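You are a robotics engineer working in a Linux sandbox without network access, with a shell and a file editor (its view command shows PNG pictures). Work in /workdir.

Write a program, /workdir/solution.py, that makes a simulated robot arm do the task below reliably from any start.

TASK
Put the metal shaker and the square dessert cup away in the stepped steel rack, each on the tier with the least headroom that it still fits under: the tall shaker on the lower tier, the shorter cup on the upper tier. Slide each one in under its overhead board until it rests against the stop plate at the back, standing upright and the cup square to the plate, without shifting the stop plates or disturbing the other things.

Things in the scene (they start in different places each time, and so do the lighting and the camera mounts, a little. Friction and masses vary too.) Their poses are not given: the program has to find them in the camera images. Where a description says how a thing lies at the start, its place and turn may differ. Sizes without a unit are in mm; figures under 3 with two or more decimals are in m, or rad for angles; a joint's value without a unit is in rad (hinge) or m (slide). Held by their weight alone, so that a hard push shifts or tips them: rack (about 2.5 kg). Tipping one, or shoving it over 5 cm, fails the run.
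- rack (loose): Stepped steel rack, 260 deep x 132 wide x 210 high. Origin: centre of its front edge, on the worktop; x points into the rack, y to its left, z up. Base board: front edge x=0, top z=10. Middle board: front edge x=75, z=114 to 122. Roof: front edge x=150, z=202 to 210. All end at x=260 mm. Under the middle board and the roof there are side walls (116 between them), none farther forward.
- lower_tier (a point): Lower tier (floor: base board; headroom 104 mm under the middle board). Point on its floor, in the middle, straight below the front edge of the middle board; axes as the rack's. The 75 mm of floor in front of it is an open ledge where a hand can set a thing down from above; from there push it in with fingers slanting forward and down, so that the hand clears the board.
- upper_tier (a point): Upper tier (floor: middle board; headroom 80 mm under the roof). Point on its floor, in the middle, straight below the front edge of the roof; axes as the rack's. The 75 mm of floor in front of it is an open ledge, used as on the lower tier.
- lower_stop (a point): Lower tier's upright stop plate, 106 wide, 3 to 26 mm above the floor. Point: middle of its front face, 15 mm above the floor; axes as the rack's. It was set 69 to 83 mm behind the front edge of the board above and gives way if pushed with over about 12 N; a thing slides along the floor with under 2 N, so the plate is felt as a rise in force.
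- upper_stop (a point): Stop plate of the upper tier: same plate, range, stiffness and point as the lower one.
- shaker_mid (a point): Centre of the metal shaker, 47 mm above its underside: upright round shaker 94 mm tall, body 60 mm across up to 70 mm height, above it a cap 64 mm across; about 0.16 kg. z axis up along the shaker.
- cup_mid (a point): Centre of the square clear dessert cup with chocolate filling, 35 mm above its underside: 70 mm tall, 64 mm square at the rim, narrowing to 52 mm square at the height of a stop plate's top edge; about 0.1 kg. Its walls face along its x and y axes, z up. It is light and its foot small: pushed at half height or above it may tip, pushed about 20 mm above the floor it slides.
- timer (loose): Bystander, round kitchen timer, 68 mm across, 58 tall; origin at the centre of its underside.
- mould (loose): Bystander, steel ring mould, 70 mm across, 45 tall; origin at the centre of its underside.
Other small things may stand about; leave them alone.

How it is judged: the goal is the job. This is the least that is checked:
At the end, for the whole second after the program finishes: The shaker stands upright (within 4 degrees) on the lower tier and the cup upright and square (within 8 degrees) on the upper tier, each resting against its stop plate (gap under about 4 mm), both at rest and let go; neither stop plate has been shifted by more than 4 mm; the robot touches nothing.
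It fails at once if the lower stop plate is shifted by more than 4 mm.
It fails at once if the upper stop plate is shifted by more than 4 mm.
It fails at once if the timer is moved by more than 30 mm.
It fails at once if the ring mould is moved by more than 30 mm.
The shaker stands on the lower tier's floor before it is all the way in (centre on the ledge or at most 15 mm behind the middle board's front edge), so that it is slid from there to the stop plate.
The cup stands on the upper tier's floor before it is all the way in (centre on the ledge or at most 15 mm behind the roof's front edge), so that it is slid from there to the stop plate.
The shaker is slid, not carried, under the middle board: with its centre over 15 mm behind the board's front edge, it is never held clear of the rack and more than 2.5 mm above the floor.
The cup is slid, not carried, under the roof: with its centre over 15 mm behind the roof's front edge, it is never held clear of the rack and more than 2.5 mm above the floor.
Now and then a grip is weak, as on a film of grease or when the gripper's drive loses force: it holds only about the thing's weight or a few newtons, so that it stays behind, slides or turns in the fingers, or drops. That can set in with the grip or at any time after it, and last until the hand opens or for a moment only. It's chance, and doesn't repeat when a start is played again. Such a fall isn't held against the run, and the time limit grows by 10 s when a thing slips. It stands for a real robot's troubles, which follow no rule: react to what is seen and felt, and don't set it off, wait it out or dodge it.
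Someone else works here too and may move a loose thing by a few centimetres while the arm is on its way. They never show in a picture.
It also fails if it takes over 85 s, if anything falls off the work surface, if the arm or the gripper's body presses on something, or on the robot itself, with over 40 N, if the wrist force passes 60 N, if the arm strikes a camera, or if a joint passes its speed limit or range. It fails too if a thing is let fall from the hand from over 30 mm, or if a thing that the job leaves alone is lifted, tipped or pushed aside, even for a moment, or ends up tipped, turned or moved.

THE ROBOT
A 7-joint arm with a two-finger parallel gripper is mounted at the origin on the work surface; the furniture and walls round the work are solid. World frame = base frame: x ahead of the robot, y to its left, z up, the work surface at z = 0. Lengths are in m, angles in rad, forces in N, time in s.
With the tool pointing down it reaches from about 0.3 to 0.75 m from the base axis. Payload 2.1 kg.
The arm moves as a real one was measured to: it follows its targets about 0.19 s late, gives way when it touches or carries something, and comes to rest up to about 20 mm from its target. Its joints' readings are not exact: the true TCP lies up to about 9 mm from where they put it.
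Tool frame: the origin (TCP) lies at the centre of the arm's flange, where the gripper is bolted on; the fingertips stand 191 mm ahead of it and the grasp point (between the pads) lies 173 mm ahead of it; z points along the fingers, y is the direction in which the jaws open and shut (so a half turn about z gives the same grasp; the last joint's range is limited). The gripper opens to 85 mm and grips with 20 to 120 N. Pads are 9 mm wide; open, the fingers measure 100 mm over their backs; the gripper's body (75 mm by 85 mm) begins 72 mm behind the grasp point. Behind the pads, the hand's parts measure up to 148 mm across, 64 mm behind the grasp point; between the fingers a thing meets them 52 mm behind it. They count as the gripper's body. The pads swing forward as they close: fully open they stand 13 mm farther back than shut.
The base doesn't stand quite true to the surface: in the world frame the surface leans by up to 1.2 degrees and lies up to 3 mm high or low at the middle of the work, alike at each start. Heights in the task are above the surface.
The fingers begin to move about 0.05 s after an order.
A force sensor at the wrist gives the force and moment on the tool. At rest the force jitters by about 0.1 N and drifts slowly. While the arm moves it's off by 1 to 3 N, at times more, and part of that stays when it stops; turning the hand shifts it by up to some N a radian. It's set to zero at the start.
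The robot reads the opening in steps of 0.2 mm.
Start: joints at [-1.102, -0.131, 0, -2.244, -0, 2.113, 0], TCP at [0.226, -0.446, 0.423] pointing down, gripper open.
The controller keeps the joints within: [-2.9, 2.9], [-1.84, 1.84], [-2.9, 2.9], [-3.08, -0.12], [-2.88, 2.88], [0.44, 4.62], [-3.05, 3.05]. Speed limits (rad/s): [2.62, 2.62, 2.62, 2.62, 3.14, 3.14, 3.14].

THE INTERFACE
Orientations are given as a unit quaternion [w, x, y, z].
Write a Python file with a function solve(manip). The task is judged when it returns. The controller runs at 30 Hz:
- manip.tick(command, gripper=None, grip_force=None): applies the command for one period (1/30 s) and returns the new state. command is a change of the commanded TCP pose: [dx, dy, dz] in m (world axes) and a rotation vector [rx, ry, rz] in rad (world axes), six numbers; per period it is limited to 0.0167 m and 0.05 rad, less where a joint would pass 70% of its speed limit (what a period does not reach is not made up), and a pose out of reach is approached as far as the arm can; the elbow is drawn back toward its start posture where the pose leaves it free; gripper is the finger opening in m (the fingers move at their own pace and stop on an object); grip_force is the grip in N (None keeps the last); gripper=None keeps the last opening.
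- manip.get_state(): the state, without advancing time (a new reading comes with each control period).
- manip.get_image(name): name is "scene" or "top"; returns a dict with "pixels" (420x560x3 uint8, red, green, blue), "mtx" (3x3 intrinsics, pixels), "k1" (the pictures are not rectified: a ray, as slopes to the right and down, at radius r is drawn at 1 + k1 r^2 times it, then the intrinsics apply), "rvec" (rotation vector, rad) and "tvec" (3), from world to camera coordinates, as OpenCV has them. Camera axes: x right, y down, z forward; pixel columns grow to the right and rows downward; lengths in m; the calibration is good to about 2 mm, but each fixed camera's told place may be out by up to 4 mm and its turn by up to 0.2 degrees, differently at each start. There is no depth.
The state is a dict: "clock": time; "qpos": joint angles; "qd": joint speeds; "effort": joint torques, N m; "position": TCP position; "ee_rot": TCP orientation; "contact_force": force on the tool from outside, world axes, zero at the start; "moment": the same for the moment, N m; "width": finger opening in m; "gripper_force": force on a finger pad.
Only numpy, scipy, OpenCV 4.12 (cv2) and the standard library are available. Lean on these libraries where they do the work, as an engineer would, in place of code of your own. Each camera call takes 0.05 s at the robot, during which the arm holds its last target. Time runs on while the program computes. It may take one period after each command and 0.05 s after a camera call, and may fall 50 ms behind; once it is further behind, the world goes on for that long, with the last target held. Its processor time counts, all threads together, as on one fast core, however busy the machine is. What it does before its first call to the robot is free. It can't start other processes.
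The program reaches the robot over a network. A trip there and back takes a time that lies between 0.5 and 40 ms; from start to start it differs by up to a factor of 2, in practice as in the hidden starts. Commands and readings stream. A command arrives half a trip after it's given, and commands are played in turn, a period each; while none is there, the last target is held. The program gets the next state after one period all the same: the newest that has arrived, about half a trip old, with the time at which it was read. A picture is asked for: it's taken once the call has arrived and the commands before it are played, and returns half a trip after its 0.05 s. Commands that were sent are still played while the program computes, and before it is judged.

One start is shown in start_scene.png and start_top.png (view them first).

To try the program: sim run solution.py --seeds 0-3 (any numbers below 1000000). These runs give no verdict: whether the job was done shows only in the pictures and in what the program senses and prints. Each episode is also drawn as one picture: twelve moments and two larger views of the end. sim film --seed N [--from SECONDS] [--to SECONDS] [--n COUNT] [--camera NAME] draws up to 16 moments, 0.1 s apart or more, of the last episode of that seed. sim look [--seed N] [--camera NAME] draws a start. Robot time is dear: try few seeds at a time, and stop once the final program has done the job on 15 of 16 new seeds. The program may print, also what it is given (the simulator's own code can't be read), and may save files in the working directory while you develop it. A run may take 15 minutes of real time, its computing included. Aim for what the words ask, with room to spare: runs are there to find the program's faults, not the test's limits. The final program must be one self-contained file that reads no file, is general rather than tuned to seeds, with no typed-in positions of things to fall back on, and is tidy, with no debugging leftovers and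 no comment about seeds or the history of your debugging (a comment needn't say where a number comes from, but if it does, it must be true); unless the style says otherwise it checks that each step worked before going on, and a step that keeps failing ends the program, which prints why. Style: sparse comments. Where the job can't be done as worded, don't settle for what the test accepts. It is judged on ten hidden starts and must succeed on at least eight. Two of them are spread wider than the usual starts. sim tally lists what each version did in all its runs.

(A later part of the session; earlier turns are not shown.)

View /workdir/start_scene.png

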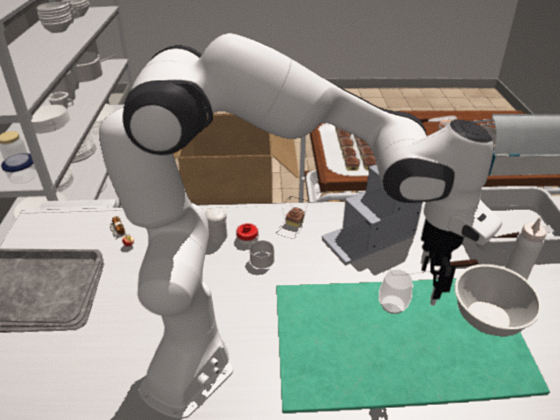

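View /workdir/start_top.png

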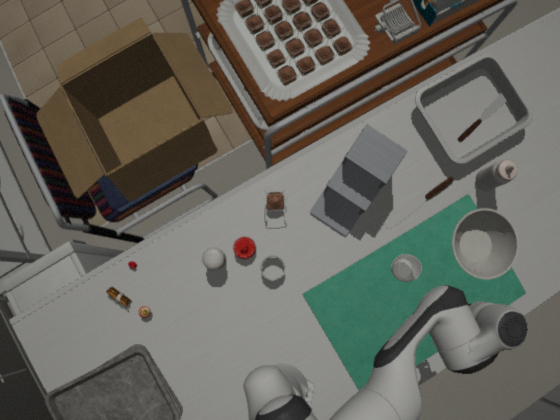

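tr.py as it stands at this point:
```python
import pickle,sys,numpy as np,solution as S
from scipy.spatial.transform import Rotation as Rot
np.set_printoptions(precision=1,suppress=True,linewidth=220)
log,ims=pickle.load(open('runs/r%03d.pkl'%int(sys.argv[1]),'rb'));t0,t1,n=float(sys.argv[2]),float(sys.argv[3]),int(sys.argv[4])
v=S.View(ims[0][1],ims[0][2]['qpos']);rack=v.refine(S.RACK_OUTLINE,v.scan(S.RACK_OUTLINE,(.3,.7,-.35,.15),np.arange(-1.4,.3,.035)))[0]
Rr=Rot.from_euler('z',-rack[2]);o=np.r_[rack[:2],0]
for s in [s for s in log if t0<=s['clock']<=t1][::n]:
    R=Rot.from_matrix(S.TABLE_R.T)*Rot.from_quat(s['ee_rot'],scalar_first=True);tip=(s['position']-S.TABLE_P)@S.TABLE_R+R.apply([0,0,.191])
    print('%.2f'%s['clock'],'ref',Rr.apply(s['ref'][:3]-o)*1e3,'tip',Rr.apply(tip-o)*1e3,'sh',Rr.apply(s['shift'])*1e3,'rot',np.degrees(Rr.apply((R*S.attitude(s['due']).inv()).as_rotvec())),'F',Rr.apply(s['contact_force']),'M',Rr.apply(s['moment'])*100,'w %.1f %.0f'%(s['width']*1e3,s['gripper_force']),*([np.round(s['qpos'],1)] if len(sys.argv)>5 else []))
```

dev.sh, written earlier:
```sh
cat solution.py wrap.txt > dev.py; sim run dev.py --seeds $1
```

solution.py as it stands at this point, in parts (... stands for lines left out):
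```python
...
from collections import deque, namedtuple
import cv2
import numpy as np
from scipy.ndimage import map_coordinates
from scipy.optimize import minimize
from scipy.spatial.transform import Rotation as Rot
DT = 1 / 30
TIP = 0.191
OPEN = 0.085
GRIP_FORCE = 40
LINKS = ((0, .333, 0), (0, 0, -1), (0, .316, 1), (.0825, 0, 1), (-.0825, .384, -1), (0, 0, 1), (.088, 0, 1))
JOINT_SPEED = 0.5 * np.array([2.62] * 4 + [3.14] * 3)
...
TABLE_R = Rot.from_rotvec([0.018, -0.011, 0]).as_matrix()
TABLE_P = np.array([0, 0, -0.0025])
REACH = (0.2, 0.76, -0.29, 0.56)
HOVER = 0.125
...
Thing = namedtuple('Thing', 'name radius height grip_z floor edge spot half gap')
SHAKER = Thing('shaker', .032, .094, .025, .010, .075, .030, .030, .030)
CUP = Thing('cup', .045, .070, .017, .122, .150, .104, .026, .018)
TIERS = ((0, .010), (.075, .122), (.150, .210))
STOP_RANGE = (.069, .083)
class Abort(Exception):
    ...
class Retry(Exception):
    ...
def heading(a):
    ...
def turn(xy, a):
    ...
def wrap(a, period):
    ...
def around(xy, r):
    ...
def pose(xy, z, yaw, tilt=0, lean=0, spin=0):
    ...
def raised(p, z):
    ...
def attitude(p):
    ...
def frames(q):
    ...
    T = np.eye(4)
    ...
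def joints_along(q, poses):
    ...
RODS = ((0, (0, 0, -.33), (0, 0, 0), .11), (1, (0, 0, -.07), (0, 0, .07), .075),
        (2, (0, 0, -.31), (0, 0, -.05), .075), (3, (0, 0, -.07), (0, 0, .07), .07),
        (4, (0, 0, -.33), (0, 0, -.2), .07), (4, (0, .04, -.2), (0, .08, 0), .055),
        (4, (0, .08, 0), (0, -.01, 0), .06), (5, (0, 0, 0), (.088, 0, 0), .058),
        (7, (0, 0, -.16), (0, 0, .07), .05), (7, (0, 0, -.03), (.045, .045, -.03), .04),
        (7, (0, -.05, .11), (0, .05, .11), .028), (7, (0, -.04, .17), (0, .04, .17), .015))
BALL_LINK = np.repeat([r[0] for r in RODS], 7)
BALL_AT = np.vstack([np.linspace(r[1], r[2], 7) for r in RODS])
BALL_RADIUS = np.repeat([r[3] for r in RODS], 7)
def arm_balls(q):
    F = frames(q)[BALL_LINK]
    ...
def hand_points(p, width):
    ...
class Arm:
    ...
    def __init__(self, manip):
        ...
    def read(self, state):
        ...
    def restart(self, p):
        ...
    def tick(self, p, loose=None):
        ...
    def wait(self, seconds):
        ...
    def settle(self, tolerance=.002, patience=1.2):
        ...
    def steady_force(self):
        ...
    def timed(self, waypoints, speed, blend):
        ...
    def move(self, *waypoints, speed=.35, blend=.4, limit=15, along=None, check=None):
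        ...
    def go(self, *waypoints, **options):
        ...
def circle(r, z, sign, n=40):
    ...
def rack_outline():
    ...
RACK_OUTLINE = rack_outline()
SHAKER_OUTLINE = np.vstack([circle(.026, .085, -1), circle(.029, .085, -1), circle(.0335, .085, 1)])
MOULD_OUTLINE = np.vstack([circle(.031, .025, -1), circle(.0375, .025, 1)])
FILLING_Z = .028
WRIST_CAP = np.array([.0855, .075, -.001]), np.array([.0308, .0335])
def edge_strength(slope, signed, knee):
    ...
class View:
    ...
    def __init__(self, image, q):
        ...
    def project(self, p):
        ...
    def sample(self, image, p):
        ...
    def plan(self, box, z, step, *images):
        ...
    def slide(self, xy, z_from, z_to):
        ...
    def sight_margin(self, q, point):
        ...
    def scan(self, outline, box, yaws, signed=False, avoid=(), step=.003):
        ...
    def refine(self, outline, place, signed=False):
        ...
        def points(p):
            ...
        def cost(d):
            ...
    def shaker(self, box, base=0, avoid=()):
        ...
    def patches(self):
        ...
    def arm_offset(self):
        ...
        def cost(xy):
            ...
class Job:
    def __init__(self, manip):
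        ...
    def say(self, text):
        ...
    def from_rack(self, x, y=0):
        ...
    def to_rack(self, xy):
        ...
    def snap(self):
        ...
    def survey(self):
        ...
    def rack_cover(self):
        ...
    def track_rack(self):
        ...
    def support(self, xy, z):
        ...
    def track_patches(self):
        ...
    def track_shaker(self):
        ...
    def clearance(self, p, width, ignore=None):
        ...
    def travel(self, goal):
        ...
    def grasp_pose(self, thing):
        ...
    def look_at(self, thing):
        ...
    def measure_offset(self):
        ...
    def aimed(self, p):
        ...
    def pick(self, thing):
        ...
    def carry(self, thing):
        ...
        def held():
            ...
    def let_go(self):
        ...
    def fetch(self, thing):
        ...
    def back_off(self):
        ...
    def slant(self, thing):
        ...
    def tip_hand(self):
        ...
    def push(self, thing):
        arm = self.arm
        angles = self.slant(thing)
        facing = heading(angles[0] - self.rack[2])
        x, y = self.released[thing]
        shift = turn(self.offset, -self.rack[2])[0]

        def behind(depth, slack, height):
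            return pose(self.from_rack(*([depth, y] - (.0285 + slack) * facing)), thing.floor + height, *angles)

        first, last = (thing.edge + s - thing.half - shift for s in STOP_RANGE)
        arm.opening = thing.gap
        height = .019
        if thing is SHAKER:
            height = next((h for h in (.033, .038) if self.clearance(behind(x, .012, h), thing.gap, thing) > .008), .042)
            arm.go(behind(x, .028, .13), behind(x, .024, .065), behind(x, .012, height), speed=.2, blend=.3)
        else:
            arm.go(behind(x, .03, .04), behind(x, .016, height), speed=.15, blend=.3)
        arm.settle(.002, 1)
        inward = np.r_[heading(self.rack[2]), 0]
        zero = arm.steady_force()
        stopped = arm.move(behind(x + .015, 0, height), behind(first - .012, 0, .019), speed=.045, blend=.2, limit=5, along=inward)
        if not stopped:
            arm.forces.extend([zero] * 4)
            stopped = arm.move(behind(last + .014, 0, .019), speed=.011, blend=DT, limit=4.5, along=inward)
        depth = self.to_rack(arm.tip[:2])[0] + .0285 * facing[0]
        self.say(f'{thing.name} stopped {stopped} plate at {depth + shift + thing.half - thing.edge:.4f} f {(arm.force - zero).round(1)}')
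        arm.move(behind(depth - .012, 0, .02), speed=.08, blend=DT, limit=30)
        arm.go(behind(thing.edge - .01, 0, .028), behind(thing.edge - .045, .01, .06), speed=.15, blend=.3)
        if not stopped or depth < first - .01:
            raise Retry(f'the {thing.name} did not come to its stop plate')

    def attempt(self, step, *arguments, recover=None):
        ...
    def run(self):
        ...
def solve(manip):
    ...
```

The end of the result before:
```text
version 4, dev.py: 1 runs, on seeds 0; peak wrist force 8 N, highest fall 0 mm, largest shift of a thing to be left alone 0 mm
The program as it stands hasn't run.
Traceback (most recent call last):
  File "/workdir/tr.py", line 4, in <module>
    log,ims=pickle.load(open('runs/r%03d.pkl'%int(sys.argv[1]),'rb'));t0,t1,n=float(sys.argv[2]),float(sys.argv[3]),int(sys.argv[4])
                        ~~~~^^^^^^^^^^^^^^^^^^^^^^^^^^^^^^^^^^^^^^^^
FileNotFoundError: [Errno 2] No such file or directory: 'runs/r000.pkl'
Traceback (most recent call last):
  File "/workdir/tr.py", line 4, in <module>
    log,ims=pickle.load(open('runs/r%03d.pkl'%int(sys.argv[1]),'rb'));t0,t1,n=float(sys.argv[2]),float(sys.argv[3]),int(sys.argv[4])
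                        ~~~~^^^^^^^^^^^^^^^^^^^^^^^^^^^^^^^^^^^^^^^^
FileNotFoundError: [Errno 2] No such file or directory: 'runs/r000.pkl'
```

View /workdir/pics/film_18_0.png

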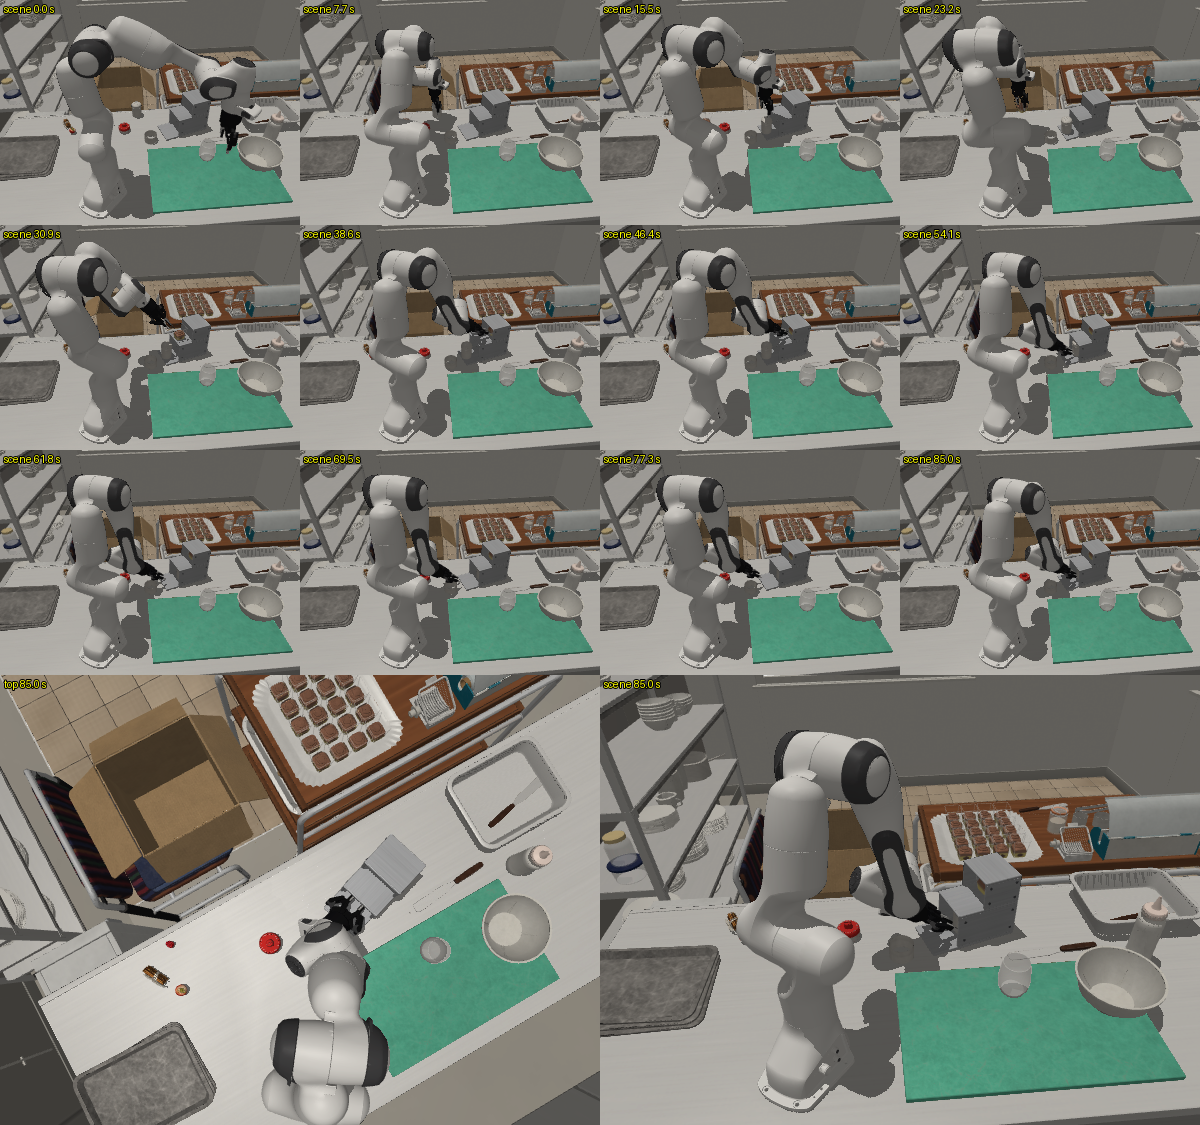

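```bash
cd /workdir; python3 - <<'E'
s=open('wrap.txt').read()
s=s.replace("; return st\n","\n            if st['clock'] > cur.get('limit', 83): cur['limit'] = 1e9; dump()\n            return st\n")
s=s.replace("    class P:","""    def dump():
        k = len(os.listdir('/workdir/runs'))
        while os.path.exists('/workdir/runs/r%03d.pkl' % k): k += 1
        pickle.dump((log, ims), open('/workdir/runs/r%03d.pkl' % k, 'wb')); print('log', k)
    class P:""")
s=s[:s.rindex("        k = len(")]+"        dump()\n"
open('wrap.txt','w').write(s)
s=open('solution.py').read()
s=s.replace("""        if not stopped or depth < first - .01:
""","""        if False:
""").replace("behind(last + .014","behind(last + .018")
open('solution.py','w').write(s)
E
time sh dev.sh 1; python3 tr.py 0 31 52 5
```

```text
seed 1: ran (59.18 s, 1.53 s of it while the program computed)
  peaks (forces smoothed over 0.04 s; joint_speed as a share of its limit): {'wrist_N': 6.47, 'joint_speed': 0.5}
  printed:
      0.0 s: rack [ 0.46  -0.126 -0.518], shaker [0.421 0.196], cup [0.396 0.356 0.714]
      3.6 s: shaker seen at [0.4212 0.196  0.    ]
      5.1 s: offset [0.0008 0.001 ] 0.64
      8.9 s: grip 0.0583 err [ 0.0026  0.0009 -0.0012] clear 0.028
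     12.0 s: offset [-0.0012  0.0034] 0.65
     15.1 s: landed True dz -0.0011 err [ 0.0001 -0.     -0.0011] w 0.0581
     17.9 s: cup seen at [0.3964 0.3559 0.7116]
     19.5 s: offset [0.0008 0.0013] 0.63
     21.3 s: the fingers met something over the cup
     23.4 s: cup seen at [0.3959 0.3554 0.7173]
     24.6 s: offset [0.0006 0.0018] 0.63
     28.2 s: grip 0.0606 err [0.0022 0.0016 0.0005] clear 0.048
     32.2 s: offset [-0.0017  0.004 ] 0.68
     34.6 s: landed True dz 0.0011 err [0.0006 0.0001 0.0011] w 0.0606
     39.2 s: cup [0.1046 0.0049] 0.005 released [ 0.1079 -0.0023]
     46.7 s: cup stopped True plate at 0.0852 f [-4.3  1.7  1.9]
     55.5 s: shaker stopped True plate at 0.0851 f [-4.   2.4  1.8]
     57.6 s: both things are in the rack
    log 0
seed 1 drawn, picture: /workdir/pics/film_19_1.png
1 run
31.00 ref [ -9.4 100.9 173.3] tip [-45.3 127.4 171.8] sh [ 1.7 -9.9 10.9] rot [ 1.  -0.1 -0.9] F [ 0.9  0.8 -1.1] M [-2.1  3.   2.5] w 60.6 43
31.17 ref [ 16.4  74.9 174. ] tip [-20.5 100.1 179.8] sh [ 2.6 -9.9 10.6] rot [ 1.1 -0.5 -0.9] F [ 0.   2.  -0.7] M [-3.1  3.9  3.3] w 60.6 43
31.33 ref [ 42.2  48.9 174. ] tip [  5.6  71.6 182.6] sh [ 3.4 -9.8 10. ] rot [ 0.6 -0.9 -0.8] F [-0.3  2.  -0.9] M [-4.8  3.8  3.3] w 60.6 43
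31.50 ref [ 68.1  23.1 174. ] tip [ 31.4  44.9 181.9] sh [ 4.3 -9.5  9.4] rot [ 0.3 -1.  -0.8] F [-0.6  2.7 -0.1] M [-1.7  5.7  4.6] w 60.6 43
31.67 ref [ 90.8   5.3 174. ] tip [ 57.3  19.5 180.7] sh [ 5.2 -9.2  8.7] rot [ 0.2 -0.9 -0.8] F [ 1.1  2.1 -2.5] M [-3.   4.9  4.7] w 60.6 43
31.83 ref [102.7  -1.7 174. ] tip [ 82.3  -2.3 180. ] sh [ 6.4 -8.3  7.9] rot [-0.  -0.9 -0.7] F [ 0.4  2.3 -0.9] M [-6.8  0.3  4. ] w 60.6 43
32.00 ref [104.4  -1.8 174. ] tip [100.5 -14.7 178.5] sh [ 7.7 -4.9  6.3] rot [-0.4 -0.8 -0.5] F [ 0.6  1.2 -1.2] M [-9.8 -2.5  5.1] w 60.6 43
32.17 ref [104.4  -1.8 174. ] tip [108.4 -13.5 175.6] sh [7.  1.3 4.8] rot [-0.6 -0.7 -0.3] F [ 0.8  2.  -1. ] M [-4.1 -0.7  4.1] w 60.6 43
32.48 ref [106.7  -2.5 174. ] tip [108.2  -0.5 172.2] sh [5.  4.1 4.8] rot [-0.5 -0.5  1. ] F [ 0.1  2.9 -1.1] M [3.4 5.5 3.6] w 60.6 43
32.64 ref [107.5  -2.7 174. ] tip [108.6   0.  172.6] sh [3.6 3.2 5.6] rot [-0.4 -0.5  1. ] F [ 0.3  2.8 -1.4] M [1.  4.2 4.3] w 60.6 43
32.81 ref [107.5  -2.7 174. ] tip [109.4  -1.3 173.2] sh [2.6 2.2 6.1] rot [-0.3 -0.5  0.8] F [ 0.3  2.9 -1. ] M [-1.9  2.7  4.9] w 60.6 43
32.98 ref [107.5  -2.7 168.2] tip [109.4  -2.  172.8] sh [1.7 1.8 6.1] rot [-0.1 -0.4  0.7] F [ 0.1  2.6 -0.9] M [-2.   3.1  4.3] w 60.6 43
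33.14 ref [107.5  -2.7 159.7] tip [109.1  -1.9 171.8] sh [0.9 1.5 6.1] rot [-0.  -0.3  0.7] F [-0.   2.5 -0.8] M [-1.2  3.2  3.7] w 60.6 43
33.31 ref [107.5  -2.7 157. ] tip [107.7  -2.  166.7] sh [0.5 1.2 6.1] rot [-0.1  0.2  0.7] F [ 1.   2.2 -0.8] M [-1.3  1.7  4.4] w 60.6 43
33.48 ref [107.5  -2.7 153.7] tip [106.1  -2.3 161.4] sh [0.7 0.9 6.1] rot [-0.1  0.8  0.7] F [ 0.4  2.7 -1.7] M [-0.4  0.3  4.2] w 60.6 43
33.64 ref [107.5  -2.7 150.3] tip [105.2  -2.4 158.5] sh [1.4 0.8 6.1] rot [-0.1  1.1  0.6] F [ 0.5  2.8 -0.6] M [-0.9 -1.3  4.5] w 60.6 43
33.81 ref [107.5  -2.7 147. ] tip [105.4  -2.6 156.1] sh [2.5 0.7 6.1] rot [-0.   1.2  0.6] F [ 0.4  2.9 -1.4] M [-1.3 -0.6  4.4] w 60.6 43
33.98 ref [107.5  -2.7 143.7] tip [106.5  -2.6 153. ] sh [3.3 0.7 6.1] rot [0.  1.1 0.6] F [ 0.8  2.3 -1.5] M [-1.3 -0.6  3.5] w 60.6 43
34.14 ref [107.5  -2.7 140.3] tip [107.5  -2.6 149.5] sh [3.5 0.7 6.1] rot [0.1 1.  0.5] F [ 0.5  2.5 -1.2] M [-1.5 -0.4  5.1] w 60.6 43
34.31 ref [107.5  -2.7 137. ] tip [108.   -2.6 145.9] sh [3.4 0.6 6.1] rot [0.1 1.  0.5] F [ 0.2  2.2 -1.1] M [-2.  -0.2  4. ] w 60.6 43
34.48 ref [107.5  -2.7 133.7] tip [108.   -2.4 142.5] sh [3.1 0.5 6.1] rot [0.2 0.9 0.5] F [ 0.5  2.7 -1. ] M [-2.  -0.8  4.3] w 60.6 43
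34.64 ref [107.9  -2.3 140.1] tip [108.   -2.3 140.1] sh [2.9 0.4 6.1] rot [0.3 0.9 0.5] F [-0.1  2.4  2.7] M [-15.4  15.1   3.6] w 60.6 43
34.81 ref [107.9  -2.3 140.1] tip [108.7  -2.  140. ] sh [2.7 0.4 6.1] rot [0.4 0.7 0.5] F [0.2 2.6 0.3] M [-2.3  2.3  4.2] w 76.6 0
34.98 ref [107.9  -2.3 140.1] tip [108.5  -1.5 139.9] sh [2.3 0.1 6.2] rot [0.5 0.8 0.5] F [0.5 2.5 0.5] M [-1.8 -0.   4.8] w 85.0 0
35.14 ref [107.9  -2.3 148.4] tip [108.5  -1.1 139.8] sh [ 2.1 -0.3  6.4] rot [0.6 0.8 0.5] F [0.4 2.6 0.1] M [-2.7  0.8  4.4] w 85.0 0
35.31 ref [107.9  -2.3 170.1] tip [109.2  -0.8 142.1] sh [ 1.8 -0.7  7.6] rot [0.7 0.6 0.5] F [ 0.7  2.6 -0.8] M [-2.4  2.6  4. ] w 85.0 0
35.48 ref [107.9  -2.3 194.7] tip [112.9  -0.  156.4] sh [ 1.3 -1.   9.6] rot [ 0.9 -0.2  0.7] F [0.8 3.  0.2] M [-2.   2.2  4.1] w 85.0 0
35.64 ref [107.9  -2.3 209.7] tip [113.9   0.4 183.5] sh [ 0.4 -1.5 11.8] rot [ 1.1 -0.5  0.9] F [0.9 2.6 0.3] M [-3.6  1.6  4.9] w 85.0 0
35.81 ref [107.9  -2.3 215.3] tip [113.2   0.2 209.4] sh [-1.2 -2.2 13.2] rot [ 1.3 -0.8  1.1] F [0.7 3.  1.3] M [-4.1  3.1  4.7] w 85.0 0
35.98 ref [107.9  -2.3 225. ] tip [111.1  -0.7 221. ] sh [-2.9 -3.  11.7] rot [ 1.3 -0.8  1.2] F [0.  2.6 0.7] M [-5.1  3.7  4.8] w 85.0 0
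36.14 ref [106.6  -2.2 225.4] tip [109.2  -1.5 226.1] sh [-3.9 -3.5 10.2] rot [ 1.3 -0.5  1. ] F [0.3 2.5 0.2] M [-3.8  2.8  4.3] w 74.1 0
36.31 ref [103.1  -2.2 226.4] tip [109.5  -3.4 228.2] sh [-4.4 -3.5  9.4] rot [ 1.2 -0.  -0.3] F [ 0.7  2.4 -0.6] M [-3.8  3.   4.2] w 49.1 0
36.48 ref [ 98.1  -2.  227.8] tip [107.6  -5.1 229.6] sh [-4.9 -3.3  9.1] rot [ 1.   1.2 -2.6] F [0.9 2.6 0.4] M [5.8 5.3 5.4] w 24.2 0
36.64 ref [ 93.   -1.9 229. ] tip [103.8  -5.3 231.1] sh [-5.2 -3.1  8.8] rot [ 1.1  1.5 -3.9] F [-0.6  3.4  0.5] M [16.2 11.6  7.1] w 18.0 0
36.81 ref [ 87.9  -1.8 229.9] tip [ 97.5  -3.2 232.3] sh [-5.6 -2.9  8.6] rot [ 1.2  1.2 -4.2] F [-1.6  4.3 -1.3] M [28.1 21.3  9.9] w 18.0 0
36.98 ref [ 82.7  -1.6 230.3] tip [ 90.9  -1.9 233.1] sh [-5.8 -2.8  8.4] rot [ 1.3  0.9 -4.2] F [-2.5  5.8  0.5] M [36.8 31.9 11. ] w 18.0 0
37.14 ref [ 77.6  -1.5 230.2] tip [ 84.9  -1.9 232.9] sh [-6.  -2.8  8.2] rot [ 1.5  0.6 -4. ] F [-2.4  6.8 -1.1] M [43.7 40.6 12.8] w 18.0 0
37.31 ref [ 72.3  -1.4 229.5] tip [ 79.2  -2.  232.1] sh [-6.1 -2.8  8.1] rot [ 1.6  0.4 -3.9] F [-3.7  7.9 -1.9] M [47.9 50.  14. ] w 18.0 0
37.48 ref [ 66.9  -1.2 228.1] tip [ 73.8  -2.  230.7] sh [-6.2 -2.8  7.9] rot [ 1.7  0.2 -3.7] F [-3.7  7.8 -1.4] M [51.3 59.6 14.8] w 18.0 0
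37.64 ref [ 61.3  -1.1 225.9] tip [ 68.5  -1.9 228.9] sh [-6.3 -2.7  7.9] rot [ 1.8  0.1 -3.5] F [-5.   8.1 -2.2] M [52.5 68.  15.2] w 18.0 0
37.81 ref [ 55.5  -0.9 222.8] tip [ 63.1  -2.1 226.3] sh [-6.4 -2.7  7.8] rot [ 1.8  0.1 -3.3] F [-6.6  7.3 -2.6] M [51.8 77.5 14.4] w 18.0 0
37.98 ref [ 49.5  -0.8 218.7] tip [ 57.2  -1.4 223. ] sh [-6.5 -2.6  7.8] rot [ 1.8  0.2 -3. ] F [-8.   6.7 -3.3] M [47.2 85.  12.7] w 18.0 0
38.14 ref [ 43.2  -0.6 213.6] tip [ 50.1   1.9 219.3] sh [-6.6 -2.7  7.8] rot [ 1.7  0.2 -2.7] F [-8.9  5.5 -3.2] M [45.  95.9 13.8] w 18.0 0
38.31 ref [ 36.6  -0.4 207.5] tip [ 43.5   3.5 214.9] sh [-6.6 -2.8  7.7] rot [ 1.6  0.2 -2.3] F [-9.3  4.5 -3.9] M [ 38.4 102.9  12.2] w 18.0 0
38.48 ref [ 29.8  -0.3 200.5] tip [ 37.1   2.3 209.4] sh [-6.6 -3.   7.7] rot [ 1.6  0.3 -1.9] F [-9.4  4.  -4.1] M [ 28.7 109.4   9. ] w 18.0 0
38.64 ref [ 23.7  -0.1 194.1] tip [ 29.7   0.5 202.8] sh [-6.7 -3.1  7.6] rot [ 1.1  0.6 -1.2] F [-9.5  3.5 -4.9] M [ 21.8 117.    6. ] w 18.0 0
38.81 ref [ 20.5  -0.  190.6] tip [ 22.1  -3.2 195.6] sh [-6.6 -3.   7.5] rot [-0.2  1.2 -0.1] F [-8.5  1.6 -4. ] M [ 13.2 125.4   3.6] w 18.0 0
38.98 ref [ 20.   0. 190.] tip [ 15.8  -6.4 189. ] sh [-6.  -2.2  7.5] rot [-0.9  1.9  0.5] F [-10.6   0.1  -4.9] M [  6.6 128.9   1.2] w 18.0 0
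39.14 ref [ 20.   0. 190.] tip [ 13.2  -5.3 187. ] sh [-3.6  0.4  8.6] rot [-1.1  2.2  1.1] F [-9.8  0.1 -4.9] M [  6.9 129.1   1.5] w 18.0 0
39.45 ref [ 22.4  -0.2 187.7] tip [ 12.6  -0.2 187.6] sh [-0.3  1.7  9.9] rot [-1.   2.1  1.7] F [-9.8  0.5 -4.7] M [  5.1 126.9   3.1] w 18.0 0
39.62 ref [ 34.5  -1.1 176.2] tip [ 14.1  -0.8 189. ] sh [ 3.1  1.8 10.3] rot [-1.   1.7  1.6] F [-8.9  0.5 -4.7] M [  7.  127.1   3.7] w 18.0 0
39.78 ref [ 51.2  -2.1 157.9] tip [ 21.2  -3.9 189.9] sh [5.7 2.  8.8] rot [-0.8  0.4  1.6] F [-10.3   0.6  -3.9] M [  4.8 126.9   2.1] w 18.0 0
39.95 ref [ 61.3  -2.3 144.1] tip [ 36.3  -7.2 179.8] sh [8.2 2.7 5.7] rot [-0.7 -0.3  1.3] F [-8.8 -0.3 -4.7] M [  4.  126.3   0.7] w 18.0 0
40.12 ref [ 63.4  -2.3 141. ] tip [ 51.8  -7.5 160.2] sh [11.2  4.1  0.6] rot [-0.8 -0.1  1. ] F [-11.    0.2  -5.1] M [  6.5 129.8   2. ] w 18.0 0
40.28 ref [ 63.4  -2.3 141. ] tip [ 61.4  -5.1 142.6] sh [13.6  6.  -3.2] rot [-0.9  0.5  0.8] F [-8.9  1.5 -4.9] M [  9.4 131.1   3.8] w 18.0 0
40.45 ref [ 63.4  -2.3 141. ] tip [ 66.2  -2.9 134.1] sh [13.5  6.9 -2. ] rot [-0.9  0.9  0.7] F [-9.2  0.5 -5.2] M [  8.7 129.8   3.9] w 18.0 0
40.62 ref [ 63.4  -2.3 141. ] tip [ 68.2  -1.7 132.9] sh [11.8  6.9  1.7] rot [-0.9  0.9  0.7] F [-9.3  0.6 -4.7] M [  8.1 126.4   3.6] w 18.0 0
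40.78 ref [ 63.4  -2.3 141. ] tip [ 68.8  -1.5 133.5] sh [9.3 6.6 5.3] rot [-0.9  0.8  0.7] F [-9.3  0.5 -4.7] M [  8.  128.    2.5] w 18.0 0
40.95 ref [ 63.4  -2.3 141. ] tip [ 68.9  -1.5 133.9] sh [6.8 6.2 8.7] rot [-0.8  0.8  0.7] F [-9.3  0.2 -4.6] M [  7.6 129.8   3.3] w 18.0 0
41.12 ref [ 63.6  -2.3 141. ] tip [ 69.9  -0.9 136.8] sh [ 4.7  5.8 11.6] rot [-0.7  0.5  0.7] F [-9.   0.9 -4.6] M [  8.  129.1   2.5] w 18.0 0
41.28 ref [ 68.6  -2.3 141. ] tip [ 71.1  -0.3 141.2] sh [ 4.7  5.  12.7] rot [-0.5  0.1  0.7] F [-9.1  1.  -4.5] M [  7.6 129.1   2.1] w 18.0 0
41.45 ref [ 76.1  -2.3 141. ] tip [ 71.9   0.1 143.8] sh [ 4.7  4.1 12.1] rot [-0.4 -0.2  0.7] F [-9.4  0.3 -4.3] M [  7.5 128.8   2.6] w 18.0 0
41.62 ref [ 83.6  -2.3 141. ] tip [ 72.8   0.4 144.7] sh [ 4.7  3.1 10.9] rot [-0.4 -0.3  0.7] F [-9.9  0.5 -5.5] M [  6.9 132.9   2.3] w 18.0 0
41.78 ref [ 91.1  -2.3 141. ] tip [ 77.2   1.1 148.8] sh [4.7 1.9 8.9] rot [-0.3 -0.8  0.6] F [-9.9  0.7 -4.8] M [  7.6 129.3   4. ] w 18.0 0
41.95 ref [ 98.6  -2.3 141. ] tip [ 83.8   0.1 151. ] sh [4.7 0.7 5.4] rot [-0.4 -1.1  0.7] F [-9.5  0.4 -4.4] M [  7.2 129.7   3. ] w 18.0 0
42.12 ref [106.1  -2.3 141. ] tip [ 90.9  -1.7 149.2] sh [4.7 0.1 1.7] rot [-0.7 -1.2  0.7] F [-9.7  0.1 -4.4] M [  7.4 128.9   2.4] w 18.0 0
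42.28 ref [113.6  -2.3 141. ] tip [ 98.3  -3.1 145.5] sh [ 4.7  0.1 -0.9] rot [-0.7 -1.2  0.6] F [-9.1  0.7 -3.8] M [  7.5 129.9   2.6] w 18.0 0
42.45 ref [121.1  -2.3 141. ] tip [106.4  -4.3 142.3] sh [ 4.7  0.6 -2.1] rot [-0.8 -1.2  0.5] F [-9.6  0.7 -4.5] M [  8.3 129.6   2. ] w 18.0 0
42.62 ref [128.6  -2.3 141. ] tip [114.4  -5.  140.4] sh [ 4.7  1.5 -2.3] rot [-0.8 -1.3  0.3] F [-10.    0.7  -4.6] M [  7.9 130.1   1.5] w 18.0 0
42.78 ref [136.1  -2.3 141. ] tip [122.2  -5.1 139.8] sh [ 4.7  2.6 -2. ] rot [-0.7 -1.2  0.2] F [-9.2  0.2 -4.7] M [  6.5 129.1   1. ] w 18.0 0
42.95 ref [143.6  -2.3 141. ] tip [129.8  -4.8 139.8] sh [ 4.7  3.7 -1.5] rot [-0.4 -1.1  0.1] F [-9.7  0.6 -4.9] M [  7.1 134.7   1. ] w 18.0 0
43.12 ref [151.1  -2.3 141. ] tip [137.2  -3.7 139.9] sh [ 4.7  4.5 -1.1] rot [-0.1 -1.   0. ] F [-10.6   0.4  -5.1] M [  7.3 136.3   0.8] w 18.0 0
43.28 ref [155.8  -2.3 141. ] tip [144.6  -2.5 139.9] sh [ 4.7  4.9 -0.6] rot [ 0.2 -1.  -0. ] F [-9.9  0.6 -4.9] M [  7.3 136.6   1.3] w 18.0 0
43.45 ref [157.4  -2.3 141. ] tip [150.9  -1.5 139.8] sh [ 4.7  4.7 -0.2] rot [ 0.4 -1.  -0.1] F [-10.    0.8  -5.3] M [  6.  130.    0.9] w 18.0 0
43.62 ref [159.3  -2.3 141. ] tip [154.1  -1.  139.7] sh [4.7 4.3 0.4] rot [ 0.6 -1.  -0.1] F [-9.7  0.6 -4.7] M [  7.1 132.1   1.3] w 18.0 0
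43.78 ref [161.1  -2.3 141. ] tip [155.7  -0.9 139.8] sh [4.7 3.7 1. ] rot [ 0.8 -0.9 -0.2] F [-9.8  0.9 -5. ] M [  7.6 138.    1.8] w 18.0 0
43.95 ref [162.9  -2.3 141. ] tip [157.2  -1.2 139.9] sh [4.7 3.1 1.5] rot [ 1.  -0.8 -0.3] F [-9.3  0.7 -5. ] M [  8.2 141.1   3.7] w 18.0 0
44.12 ref [164.8  -2.3 141. ] tip [158.9  -1.5 140. ] sh [4.7 2.6 2. ] rot [ 1.1 -0.7 -0.3] F [-9.8  0.7 -5.2] M [  8.7 143.2   4.2] w 18.0 0
44.28 ref [166.6  -2.3 141. ] tip [160.8  -1.9 140.5] sh [4.7 2.3 2.4] rot [ 1.  -0.6 -0.2] F [-10.1   0.7  -5.5] M [  8.8 141.    4.1] w 18.0 0
44.45 ref [168.4  -2.3 141. ] tip [162.7  -2.2 141. ] sh [4.7 2.2 2.5] rot [ 0.9 -0.5 -0.1] F [-9.7  0.7 -5.1] M [  8.  142.2   3.3] w 18.0 0
44.62 ref [170.3  -2.3 141. ] tip [164.7  -2.3 141.4] sh [4.7 2.3 2.4] rot [ 0.8 -0.5 -0. ] F [-9.6  0.8 -5.2] M [  7.8 141.    2.8] w 18.0 0
44.78 ref [172.1  -2.3 141. ] tip [166.5  -2.3 141.4] sh [4.7 2.3 2.2] rot [ 0.8 -0.4  0. ] F [-9.5  0.6 -5.4] M [  7.8 140.9   1.4] w 18.0 0
44.95 ref [173.9  -2.3 141. ] tip [168.5  -2.3 141.4] sh [4.7 2.3 2. ] rot [ 0.7 -0.4  0.1] F [-9.5  0.5 -5.3] M [  7.2 138.6   2.4] w 18.0 0
45.12 ref [175.8  -2.3 141. ] tip [170.3  -2.1 141.4] sh [4.7 2.3 1.8] rot [ 0.7 -0.4  0.1] F [-10.    0.7  -5.1] M [  7.  138.    2.5] w 18.0 0
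45.28 ref [177.6  -2.3 141. ] tip [172.3  -2.1 141.4] sh [4.7 2.2 1.6] rot [ 0.6 -0.4  0.2] F [-9.9  1.1 -4.8] M [  7.3 137.8   2.3] w 18.0 0
45.45 ref [179.4  -2.3 141. ] tip [174.2  -2.1 141.4] sh [4.7 2.1 1.5] rot [ 0.6 -0.4  0.2] F [-9.7  0.6 -4.8] M [  6.7 135.2   1.9] w 18.0 0
45.62 ref [181.3  -2.3 141. ] tip [176.1  -2.1 141.3] sh [4.7 2.1 1.3] rot [ 0.6 -0.4  0.2] F [-9.6  0.5 -4.8] M [  7.3 134.4   1.6] w 18.0 0
45.78 ref [183.1  -2.3 141. ] tip [178.   -2.1 141.3] sh [4.7 2.  1.1] rot [ 0.6 -0.4  0.3] F [-9.5  0.6 -4.9] M [  6.7 132.9   2.2] w 18.0 0
45.95 ref [184.9  -2.3 141. ] tip [179.9  -2.2 141.3] sh [4.7 2.  1. ] rot [ 0.5 -0.4  0.3] F [-9.7  0.5 -4.7] M [  6.7 132.6   1.8] w 18.0 0
46.12 ref [186.8  -2.3 141. ] tip [181.8  -2.3 141.3] sh [4.7 2.  0.8] rot [ 0.5 -0.4  0.3] F [-9.6  0.9 -4.9] M [  5.7 131.1   1.5] w 18.0 0
46.28 ref [188.6  -2.3 141. ] tip [183.7  -2.2 141.3] sh [4.7 1.9 0.7] rot [ 0.5 -0.4  0.3] F [-10.    0.7  -4.6] M [  5.7 133.4   1.8] w 18.0 0
46.45 ref [190.4  -2.3 141. ] tip [184.   -2.  141.2] sh [4.7 1.9 0.6] rot [ 0.5 -0.3  0.4] F [-12.9   0.   -2.8] M [ -3.9 131.7 -15. ] w 18.0 1
46.62 ref [192.3  -2.3 141. ] tip [184.1  -2.1 141.3] sh [4.7 1.8 0.5] rot [ 0.5 -0.3  0.4] F [-13.2   0.1  -3.1] M [ -4.7 143.7 -17.7] w 18.0 2
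46.78 ref [176.2  -2.2 141.8] tip [184.2  -2.1 141.2] sh [4.7 1.7 0.4] rot [ 0.5 -0.1  0.5] F [-14.5   0.1  -2.5] M [ -6.5 147.8 -24.7] w 18.0 2
46.95 ref [168.9  -2.3 142.4] tip [182.7  -0.9 139.9] sh [3.5 1.6 0.6] rot [0.6 0.  0.6] F [-9.9  1.  -4.6] M [  5.6 125.3   3.2] w 18.0 0
47.12 ref [152.3  -2.3 144.6] tip [177.2   1.7 135. ] sh [1.  0.8 1.9] rot [0.5 0.6 0.9] F [-8.8  1.3 -4.9] M [  5.4 127.3   4.7] w 18.0 0
47.28 ref [127.6  -2.3 148.1] tip [165.5   2.7 131.1] sh [-1.6 -0.2  4.2] rot [0.3 1.3 1.2] F [-9.   1.  -4.4] M [  5.6 125.6   3.9] w 18.0 0
47.45 ref [104.7  -2.3 156. ] tip [143.1   2.3 133.3] sh [-4.  -1.   6.5] rot [0.2 1.9 1.4] F [-8.5  0.5 -4. ] M [  6.4 128.4   4.5] w 18.0 0
47.62 ref [ 83.9  -2.3 169.6] tip [117.9  -0.1 142.6] sh [-6.1 -1.5  8.8] rot [0.4 1.9 1.1] F [-9.   0.4 -4.6] M [  5.6 129.2   2.8] w 18.0 0
47.78 ref [ 69.7  -2.3 179.7] tip [ 95.   -1.6 158.1] sh [-8.1 -1.8 10.9] rot [0.8 1.3 0.4] F [-10.5   1.4  -4.4] M [  5.  128.1   2.2] w 18.0 0
47.95 ref [ 65.8  -2.2 181.7] tip [ 75.1  -1.  175. ] sh [-10.   -2.   12.9] rot [0.9 0.8 0.3] F [-9.2  0.8 -5. ] M [  5.9 126.8   3.5] w 18.0 0
48.12 ref [ 52.6  -0.2 175.4] tip [ 62.9  -1.6 186.3] sh [-10.4  -2.4  12.9] rot [0.6 0.1 0.5] F [-9.1 -0.1 -4.2] M [  5.6 124.5   3.6] w 29.9 0
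48.28 ref [ 24.7   4.  162.2] tip [ 50.8  -2.4 183.8] sh [-10.2  -2.3  11.4] rot [ 0.2 -0.1  0.7] F [-8.1  0.2 -4.6] M [  5.9 118.5   0.9] w 30.0 0
48.45 ref [ -4.2   8.4 147.5] tip [ 27.5   2.6 168.7] sh [-10.3  -2.1  10.7] rot [-0.4  0.5  1.2] F [-9.7  0.7 -3.6] M [ 11.8 120.6   6. ] w 30.0 0
48.62 ref [-19.4  10.6 124.5] tip [ -2.    8.5 152.2] sh [-10.5  -2.   10.3] rot [-1.2  1.4  2. ] F [-9.   0.9 -4.3] M [ 14.2 117.9   7. ] w 30.0 0
48.78 ref [-18.9  10.4  92.5] tip [-25.2  10.5 136.2] sh [-10.2  -2.1   9.4] rot [-0.8  1.5  2.1] F [-8.6  2.6 -4.3] M [ 14.8 117.9   6.7] w 30.0 0
48.95 ref [-12.7   8.8  61.3] tip [-34.4   5.1 117.4] sh [-9.  -1.9  7.5] rot [-0.4  0.6  1.1] F [-10.5   2.7  -3.4] M [ 14.6 115.1   6.9] w 30.0 0
49.12 ref [-7.2  7.5 44.7] tip [-34.9  -1.9  89. ] sh [-6.7 -1.   4.4] rot [-0.5  0.3  0.4] F [-8.9  1.6 -4.6] M [ 13.9 120.5   2.5] w 30.0 0
49.28 ref [-6.6  7.3 43. ] tip [-28.8  -2.7  61.8] sh [-1.1  1.8 -1. ] rot [-0.6  0.7  0.1] F [-9.6  2.1 -4.6] M [ 15.6 119.2   5. ] w 30.0 0
49.45 ref [-6.6  7.3 43. ] tip [-20.8   1.3  45.1] sh [ 7.   5.7 -5.1] rot [-0.6  1.2 -0. ] F [-9.9  1.9 -4.9] M [ 17.4 118.4   6. ] w 30.0 0
49.62 ref [-6.6  7.3 43. ] tip [-12.2   6.8  38.7] sh [12.   7.5 -4.6] rot [-0.5  1.2  0. ] F [-10.3   1.9  -4.6] M [ 17.6 115.    9.1] w 30.0 0
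49.78 ref [-6.6  7.3 43. ] tip [-5.  10.2 37.3] sh [13.2  6.9 -2.2] rot [-0.3  1.1  0. ] F [-9.1  2.3 -4.5] M [ 17.9 114.3   9. ] w 30.0 0
49.95 ref [-6.6  7.3 43. ] tip [-1.5 10.4 38.3] sh [11.6  5.5  0.3] rot [-0.3  0.9 -0. ] F [-9.6  2.4 -4.1] M [ 17.2 113.7   8.1] w 30.0 0
50.12 ref [-6.6  7.3 43. ] tip [-1.   9.5 38.4] sh [9.2 4.2 2.5] rot [-0.3  0.8 -0.1] F [-9.7  2.1 -4.4] M [ 16.3 114.7   6. ] w 30.0 0
50.28 ref [-5.1  7.2 43. ] tip [-0.8  9.2 38.5] sh [8.1 3.3 4.6] rot [-0.3  0.8 -0.1] F [-9.6  2.4 -4.2] M [ 16.9 115.4   7.1] w 30.0 0
50.45 ref [ 1.6  6.5 43. ] tip [-0.7  8.8 38.5] sh [8.1 2.5 6.7] rot [-0.4  0.8 -0.1] F [-9.9  2.5 -4.1] M [ 18.2 115.9   7.6] w 30.0 0
50.62 ref [ 9.1  5.7 43. ] tip [ 1.7  5.8 39.6] sh [8.1 2.1 8.4] rot [-0.5  0.6 -0.1] F [-9.3  2.4 -4. ] M [ 16.9 118.    6. ] w 30.0 0
50.78 ref [16.5  4.9 43. ] tip [ 8.5  3.7 43.2] sh [8.1 2.6 9.3] rot [-0.5  0.1 -0.3] F [-9.6  2.2 -4.1] M [ 16.4 116.2   6. ] w 30.0 0
50.95 ref [23.9  4.5 42.1] tip [15.9  3.6 47.5] sh [8.1 3.3 8.5] rot [-0.3 -0.6 -0.4] F [-9.4  2.6 -4.4] M [ 21.2 129.6   8.4] w 30.0 0
51.12 ref [31.2  4.5 40.3] tip [22.   4.4 50.7] sh [8.1 3.6 6. ] rot [-0.1 -1.  -0.3] F [-10.4   2.3  -5.1] M [ 18.  133.2   3.7] w 30.0 0
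51.28 ref [38.5  4.5 38.5] tip [28.4  5.  50.6] sh [8.1 3.6 2.3] rot [-0.1 -1.2 -0.2] F [-10.7   2.9  -4.3] M [ 12.7 121.6   1.2] w 30.0 0
51.45 ref [45.8  4.5 36.8] tip [35.5  5.9 47.4] sh [ 8.1  3.2 -1.6] rot [-0.3 -1.2  0. ] F [-10.4   2.   -3.5] M [ 10.5 114.1   0.5] w 30.0 0
51.62 ref [53.1  4.5 35. ] tip [42.6  6.3 42.2] sh [ 8.1  2.6 -4.5] rot [-0.5 -1.1  0.2] F [-10.6   2.2  -3.3] M [ 12.9 114.    3.2] w 30.0 0
51.78 ref [60.3  4.5 33.2] tip [50.2  5.9 36.8] sh [ 8.1  1.9 -6.1] rot [-0.6 -1.   0.3] F [-10.8   3.1  -3.8] M [ 12.9 114.5   4.4] w 30.0 0
51.95 ref [67.6  4.5 31.5] tip [57.9  5.1 32.6] sh [ 8.1  1.5 -6.4] rot [-0.7 -1.   0.2] F [-10.9   2.   -3.7] M [ 13.2 114.7   4.1] w 30.0 0

real	4m51.996s
user	0m0.103s
sys	0m0.029s
```

```bash
cd /workdir; python3 tr.py 0 19.5 21.8 3; cat > idf.py <<'E'
import pickle,sys,numpy as np,solution as S
from scipy.spatial.transform import Rotation as Rot
from scipy.optimize import least_squares
log,ims=pickle.load(open('runs/r%03d.pkl'%int(sys.argv[1]),'rb'))
Q=np.array([s['qpos'] for s in log]);V=np.array([s['qd'] for s in log]);A=np.gradient(V,axis=0)*30
T=np.array([s['clock'] for s in log]);ok=np.convolve(np.r_[0,np.diff(T)]>.04,np.ones(10),'full')[:len(T)]==0
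for lag in(1,2,3):
  E=[]
  for i,s in enumerate(log):
    c=log[max(i-lag,0)];F=S.frames(s['qpos']);tip=F[7,:3,3]+.191*F[7,:3,2];ax=F[:7,:3,2];J=np.hstack([np.cross(ax,tip-F[:7,:3,3]),ax]).T
    C=Rot.from_rotvec(c['twist'])*S.attitude(c['ref'])
    e=np.r_[c['ref'][:3]+c['shift']-tip,(C*Rot.from_matrix(F[7,:3,:3]).inv()).as_rotvec()]
    E.append(np.linalg.pinv(J)@e)
  E=np.array(E);E[:,0]+=E[:,2];W=V.copy();W[:,0]+=V[:,2];print('lag',lag)
  for j in(0,1,3,4,5,6):
   for lo,hi in((.01,.15),(.15,1.5)):
    m=(abs(W[:,j])>lo)&(abs(W[:,j])<hi)&ok;X=np.c_[W[m,j],np.sign(W[m,j]),A[m,j]+(j==0)*A[m,2],np.ones(m.sum())];b=np.linalg.lstsq(X,E[m,j],rcond=None)[0]
    print(' j',j+1,'tau %.3f fric %.4f acc %.4f bias %.4f'%tuple(b),'res %.4f'%np.std(X@b-E[m,j]),m.sum(),end=' |')
   print()
E
python3 idf.py 0
```

```text
19.57 ref [-292.4  385.3   82. ] tip [-291.1  386.1   74.9] sh [ 4.3 11.1 -2. ] rot [-0.2  0.7 -0.3] F [ 0.5  1.  -0.1] M [-0.2 -3.5  1.2] w 85.0 0
19.68 ref [-294.2  385.8   82. ] tip [-289.6  388.1   76.4] sh [ 4.  10.6 -0.2] rot [-0.1  0.5 -0.4] F [0.  0.4 0.4] M [ 1.5 -3.2  1.5] w 85.0 0
19.77 ref [-294.2  385.8   82. ] tip [-289.6  389.6   77.3] sh [3.2 9.7 1.2] rot [ 0.1  0.4 -0.3] F [ 1.1  0.6 -0.2] M [ 1.5 -2.4  0.6] w 85.0 0
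19.88 ref [-294.2  385.8   82. ] tip [-290.6  390.6   77.6] sh [2.3 8.5 2.5] rot [ 0.1  0.3 -0.1] F [ 0.6  1.2 -0.1] M [2.5 0.2 1.9] w 85.0 0
19.98 ref [-294.2  385.8   82. ] tip [-291.5  391.    77.4] sh [1.4 7.1 3.8] rot [0.  0.3 0. ] F [ 0.2  0.8 -0.1] M [0.8 0.1 1.5] w 85.0 0
20.07 ref [-294.2  385.8   82. ] tip [-292.   391.    77.2] sh [0.7 5.6 5.1] rot [-0.   0.2  0.1] F [ 0.2  0.8 -0.1] M [1.9 0.1 2.5] w 85.0 0
20.18 ref [-294.2  385.8   82. ] tip [-291.8  391.    77.4] sh [0.1 4.2 6.4] rot [-0.   0.1  0.2] F [0.1 1.1 0.1] M [ 0.9 -0.7  1.7] w 85.0 0
20.27 ref [-294.2  385.8   82. ] tip [-291.3  391.3   78.3] sh [-0.6  2.7  7.6] rot [ 0.  -0.1  0.2] F [ 0.2  1.4 -0.1] M [1.6 0.5 1.8] w 85.0 0
20.38 ref [-294.2  385.8   82. ] tip [-290.7  391.9   79.8] sh [-1.5  1.1  8.5] rot [ 0.1 -0.2  0.2] F [ 0.5  0.9 -0. ] M [ 1.3 -0.1  1.5] w 85.0 0
20.48 ref [-294.2  385.8   81.7] tip [-290.7  392.6   81.3] sh [-2.4 -0.6  8.9] rot [ 0.3 -0.3  0.1] F [ 0.6  1.2 -0.3] M [ 2.8 -0.1  2.6] w 85.0 0
20.57 ref [-294.2  385.8   78.7] tip [-291.   392.5   82.6] sh [-3.4 -2.5  8.9] rot [ 0.4 -0.4 -0. ] F [0.5 0.9 0. ] M [2.7 0.  1.1] w 85.0 0
20.68 ref [-294.2  385.8   73. ] tip [-291.9  391.1   82.9] sh [-4.2 -4.2  8.9] rot [ 0.3 -0.4 -0.1] F [0.4 1.1 0.5] M [1.9 0.2 1.4] w 85.0 0
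20.77 ref [-294.2  385.8   67. ] tip [-293.2  388.    81.3] sh [-4.6 -5.3  8.9] rot [ 0.  -0.4 -0.1] F [0.3 1.4 0.5] M [ 1.6 -0.   1.9] w 85.0 0
20.88 ref [-294.2  385.8   61. ] tip [-294.6  383.8   78. ] sh [-4.7 -5.5  8.9] rot [-0.4 -0.3 -0. ] F [ 0.1  0.  -0.2] M [1.4 0.7 2.3] w 85.0 0
20.98 ref [-294.2  385.8   55. ] tip [-295.6  380.2   74.5] sh [-4.6 -4.8  8.9] rot [-0.6 -0.3  0. ] F [0.4 1.2 0.2] M [3.  1.  1.9] w 85.0 0
21.07 ref [-294.2  385.8   49. ] tip [-296.2  377.9   71.1] sh [-4.2 -3.4  8.9] rot [-0.6 -0.3  0. ] F [0.1 0.4 0.5] M [0.5 0.3 2.3] w 85.0 0
21.18 ref [-294.2  385.8   43. ] tip [-296.6  377.1   67. ] sh [-3.8 -1.7  8.9] rot [-0.5 -0.3  0. ] F [ 0.3  1.1 -0.4] M [-0.2  0.6  2.5] w 85.0 0
21.27 ref [-294.2  385.8   37. ] tip [-296.8  377.5   61.9] sh [-3.2  0.1  8.9] rot [-0.5 -0.3  0. ] F [0.2 1.6 0. ] M [2.1 0.6 2.1] w 85.0 0
21.38 ref [-296.8  378.1   58. ] tip [-296.1  380.6   57.5] sh [-2.9  1.2  8.9] rot [ 0.1 -0.3  0. ] F [0.8 1.4 4.1] M [ 41.5 -14.4   1.4] w 85.0 2
21.48 ref [-296.8  378.1   58. ] tip [-295.   384.1   56.1] sh [-3.2  0.1  9.2] rot [ 0.7 -0.5  0. ] F [0.7 2.8 5.1] M [ 71.5 -18.6   1.9] w 85.0 3
21.57 ref [-296.8  378.1   58.3] tip [-295.   384.4   57.3] sh [-3.7 -1.6  9.6] rot [ 0.7 -0.6 -0. ] F [0.1 0.7 0.1] M [-2.   1.2  1.5] w 85.0 0
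21.68 ref [-296.8  378.1   61.3] tip [-295.2  384.3   58.6] sh [-4.2 -3.4  9.7] rot [ 0.7 -0.6 -0.1] F [0.3 1.2 0.1] M [1.2 1.3 1.3] w 85.0 0
21.77 ref [-296.8  378.1   67.3] tip [-295.6  383.4   59.7] sh [-4.6 -5.   9.7] rot [ 0.7 -0.5 -0.3] F [ 0.7  1.2 -0.1] M [0.8 1.7 1.9] w 85.0 0
lag 1
 j 1 tau 0.214 fric 0.0047 acc 0.0144 bias 0.0020 res 0.0074 594 | j 1 tau 0.164 fric 0.0097 acc 0.0140 bias -0.0004 res 0.0090 332 |
 j 2 tau 0.264 fric 0.0189 acc 0.0272 bias -0.0108 res 0.0105 691 | j 2 tau 0.222 fric 0.0219 acc 0.0263 bias -0.0075 res 0.0151 556 |
 j 4 tau 0.250 fric 0.0144 acc 0.0221 bias 0.0022 res 0.0124 697 | j 4 tau 0.240 fric 0.0168 acc 0.0224 bias -0.0014 res 0.0139 394 |
 j 5 tau 0.159 fric 0.0259 acc 0.0016 bias -0.0020 res 0.0104 416 | j 5 tau 0.149 fric 0.0250 acc 0.0084 bias -0.0092 res 0.0178 268 |
 j 6 tau 0.183 fric 0.0220 acc 0.0133 bias -0.0092 res 0.0092 625 | j 6 tau 0.165 fric 0.0207 acc 0.0132 bias -0.0086 res 0.0116 299 |
 j 7 tau 0.190 fric 0.0276 acc 0.0119 bias 0.0069 res 0.0116 348 | j 7 tau 0.179 fric 0.0259 acc 0.0133 bias -0.0012 res 0.0219 396 |
lag 2
 j 1 tau 0.182 fric 0.0044 acc 0.0102 bias 0.0016 res 0.0071 594 | j 1 tau 0.135 fric 0.0094 acc 0.0103 bias -0.0003 res 0.0072 332 |
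 j 2 tau 0.232 fric 0.0179 acc 0.0205 bias -0.0099 res 0.0094 691 | j 2 tau 0.202 fric 0.0196 acc 0.0214 bias -0.0068 res 0.0125 556 |
 j 4 tau 0.222 fric 0.0138 acc 0.0159 bias 0.0027 res 0.0114 697 | j 4 tau 0.216 fric 0.0151 acc 0.0168 bias 0.0001 res 0.0118 394 |
 j 5 tau 0.122 fric 0.0258 acc -0.0015 bias -0.0020 res 0.0094 416 | j 5 tau 0.123 fric 0.0234 acc 0.0045 bias -0.0086 res 0.0144 268 |
 j 6 tau 0.153 fric 0.0220 acc 0.0096 bias -0.0092 res 0.0086 625 | j 6 tau 0.146 fric 0.0189 acc 0.0091 bias -0.0085 res 0.0106 299 |
 j 7 tau 0.145 fric 0.0279 acc 0.0074 bias 0.0067 res 0.0109 348 | j 7 tau 0.150 fric 0.0256 acc 0.0090 bias -0.0004 res 0.0194 396 |
lag 3
 j 1 tau 0.151 fric 0.0042 acc 0.0065 bias 0.0013 res 0.0070 594 | j 1 tau 0.105 fric 0.0089 acc 0.0070 bias -0.0002 res 0.0060 332 |
 j 2 tau 0.197 fric 0.0171 acc 0.0140 bias -0.0092 res 0.0088 691 | j 2 tau 0.179 fric 0.0176 acc 0.0165 bias -0.0063 res 0.0107 556 |
 j 4 tau 0.193 fric 0.0132 acc 0.0101 bias 0.0032 res 0.0107 697 | j 4 tau 0.190 fric 0.0138 acc 0.0114 bias 0.0014 res 0.0105 394 |
 j 5 tau 0.086 fric 0.0257 acc -0.0042 bias -0.0019 res 0.0085 416 | j 5 tau 0.094 fric 0.0220 acc 0.0012 bias -0.0083 res 0.0115 268 |
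 j 6 tau 0.123 fric 0.0219 acc 0.0061 bias -0.0091 res 0.0082 625 | j 6 tau 0.123 fric 0.0177 acc 0.0051 bias -0.0084 res 0.0098 299 |
 j 7 tau 0.101 fric 0.0280 acc 0.0034 bias 0.0064 res 0.0104 348 | j 7 tau 0.120 fric 0.0255 acc 0.0051 bias 0.0003 res 0.0173 396 |
```

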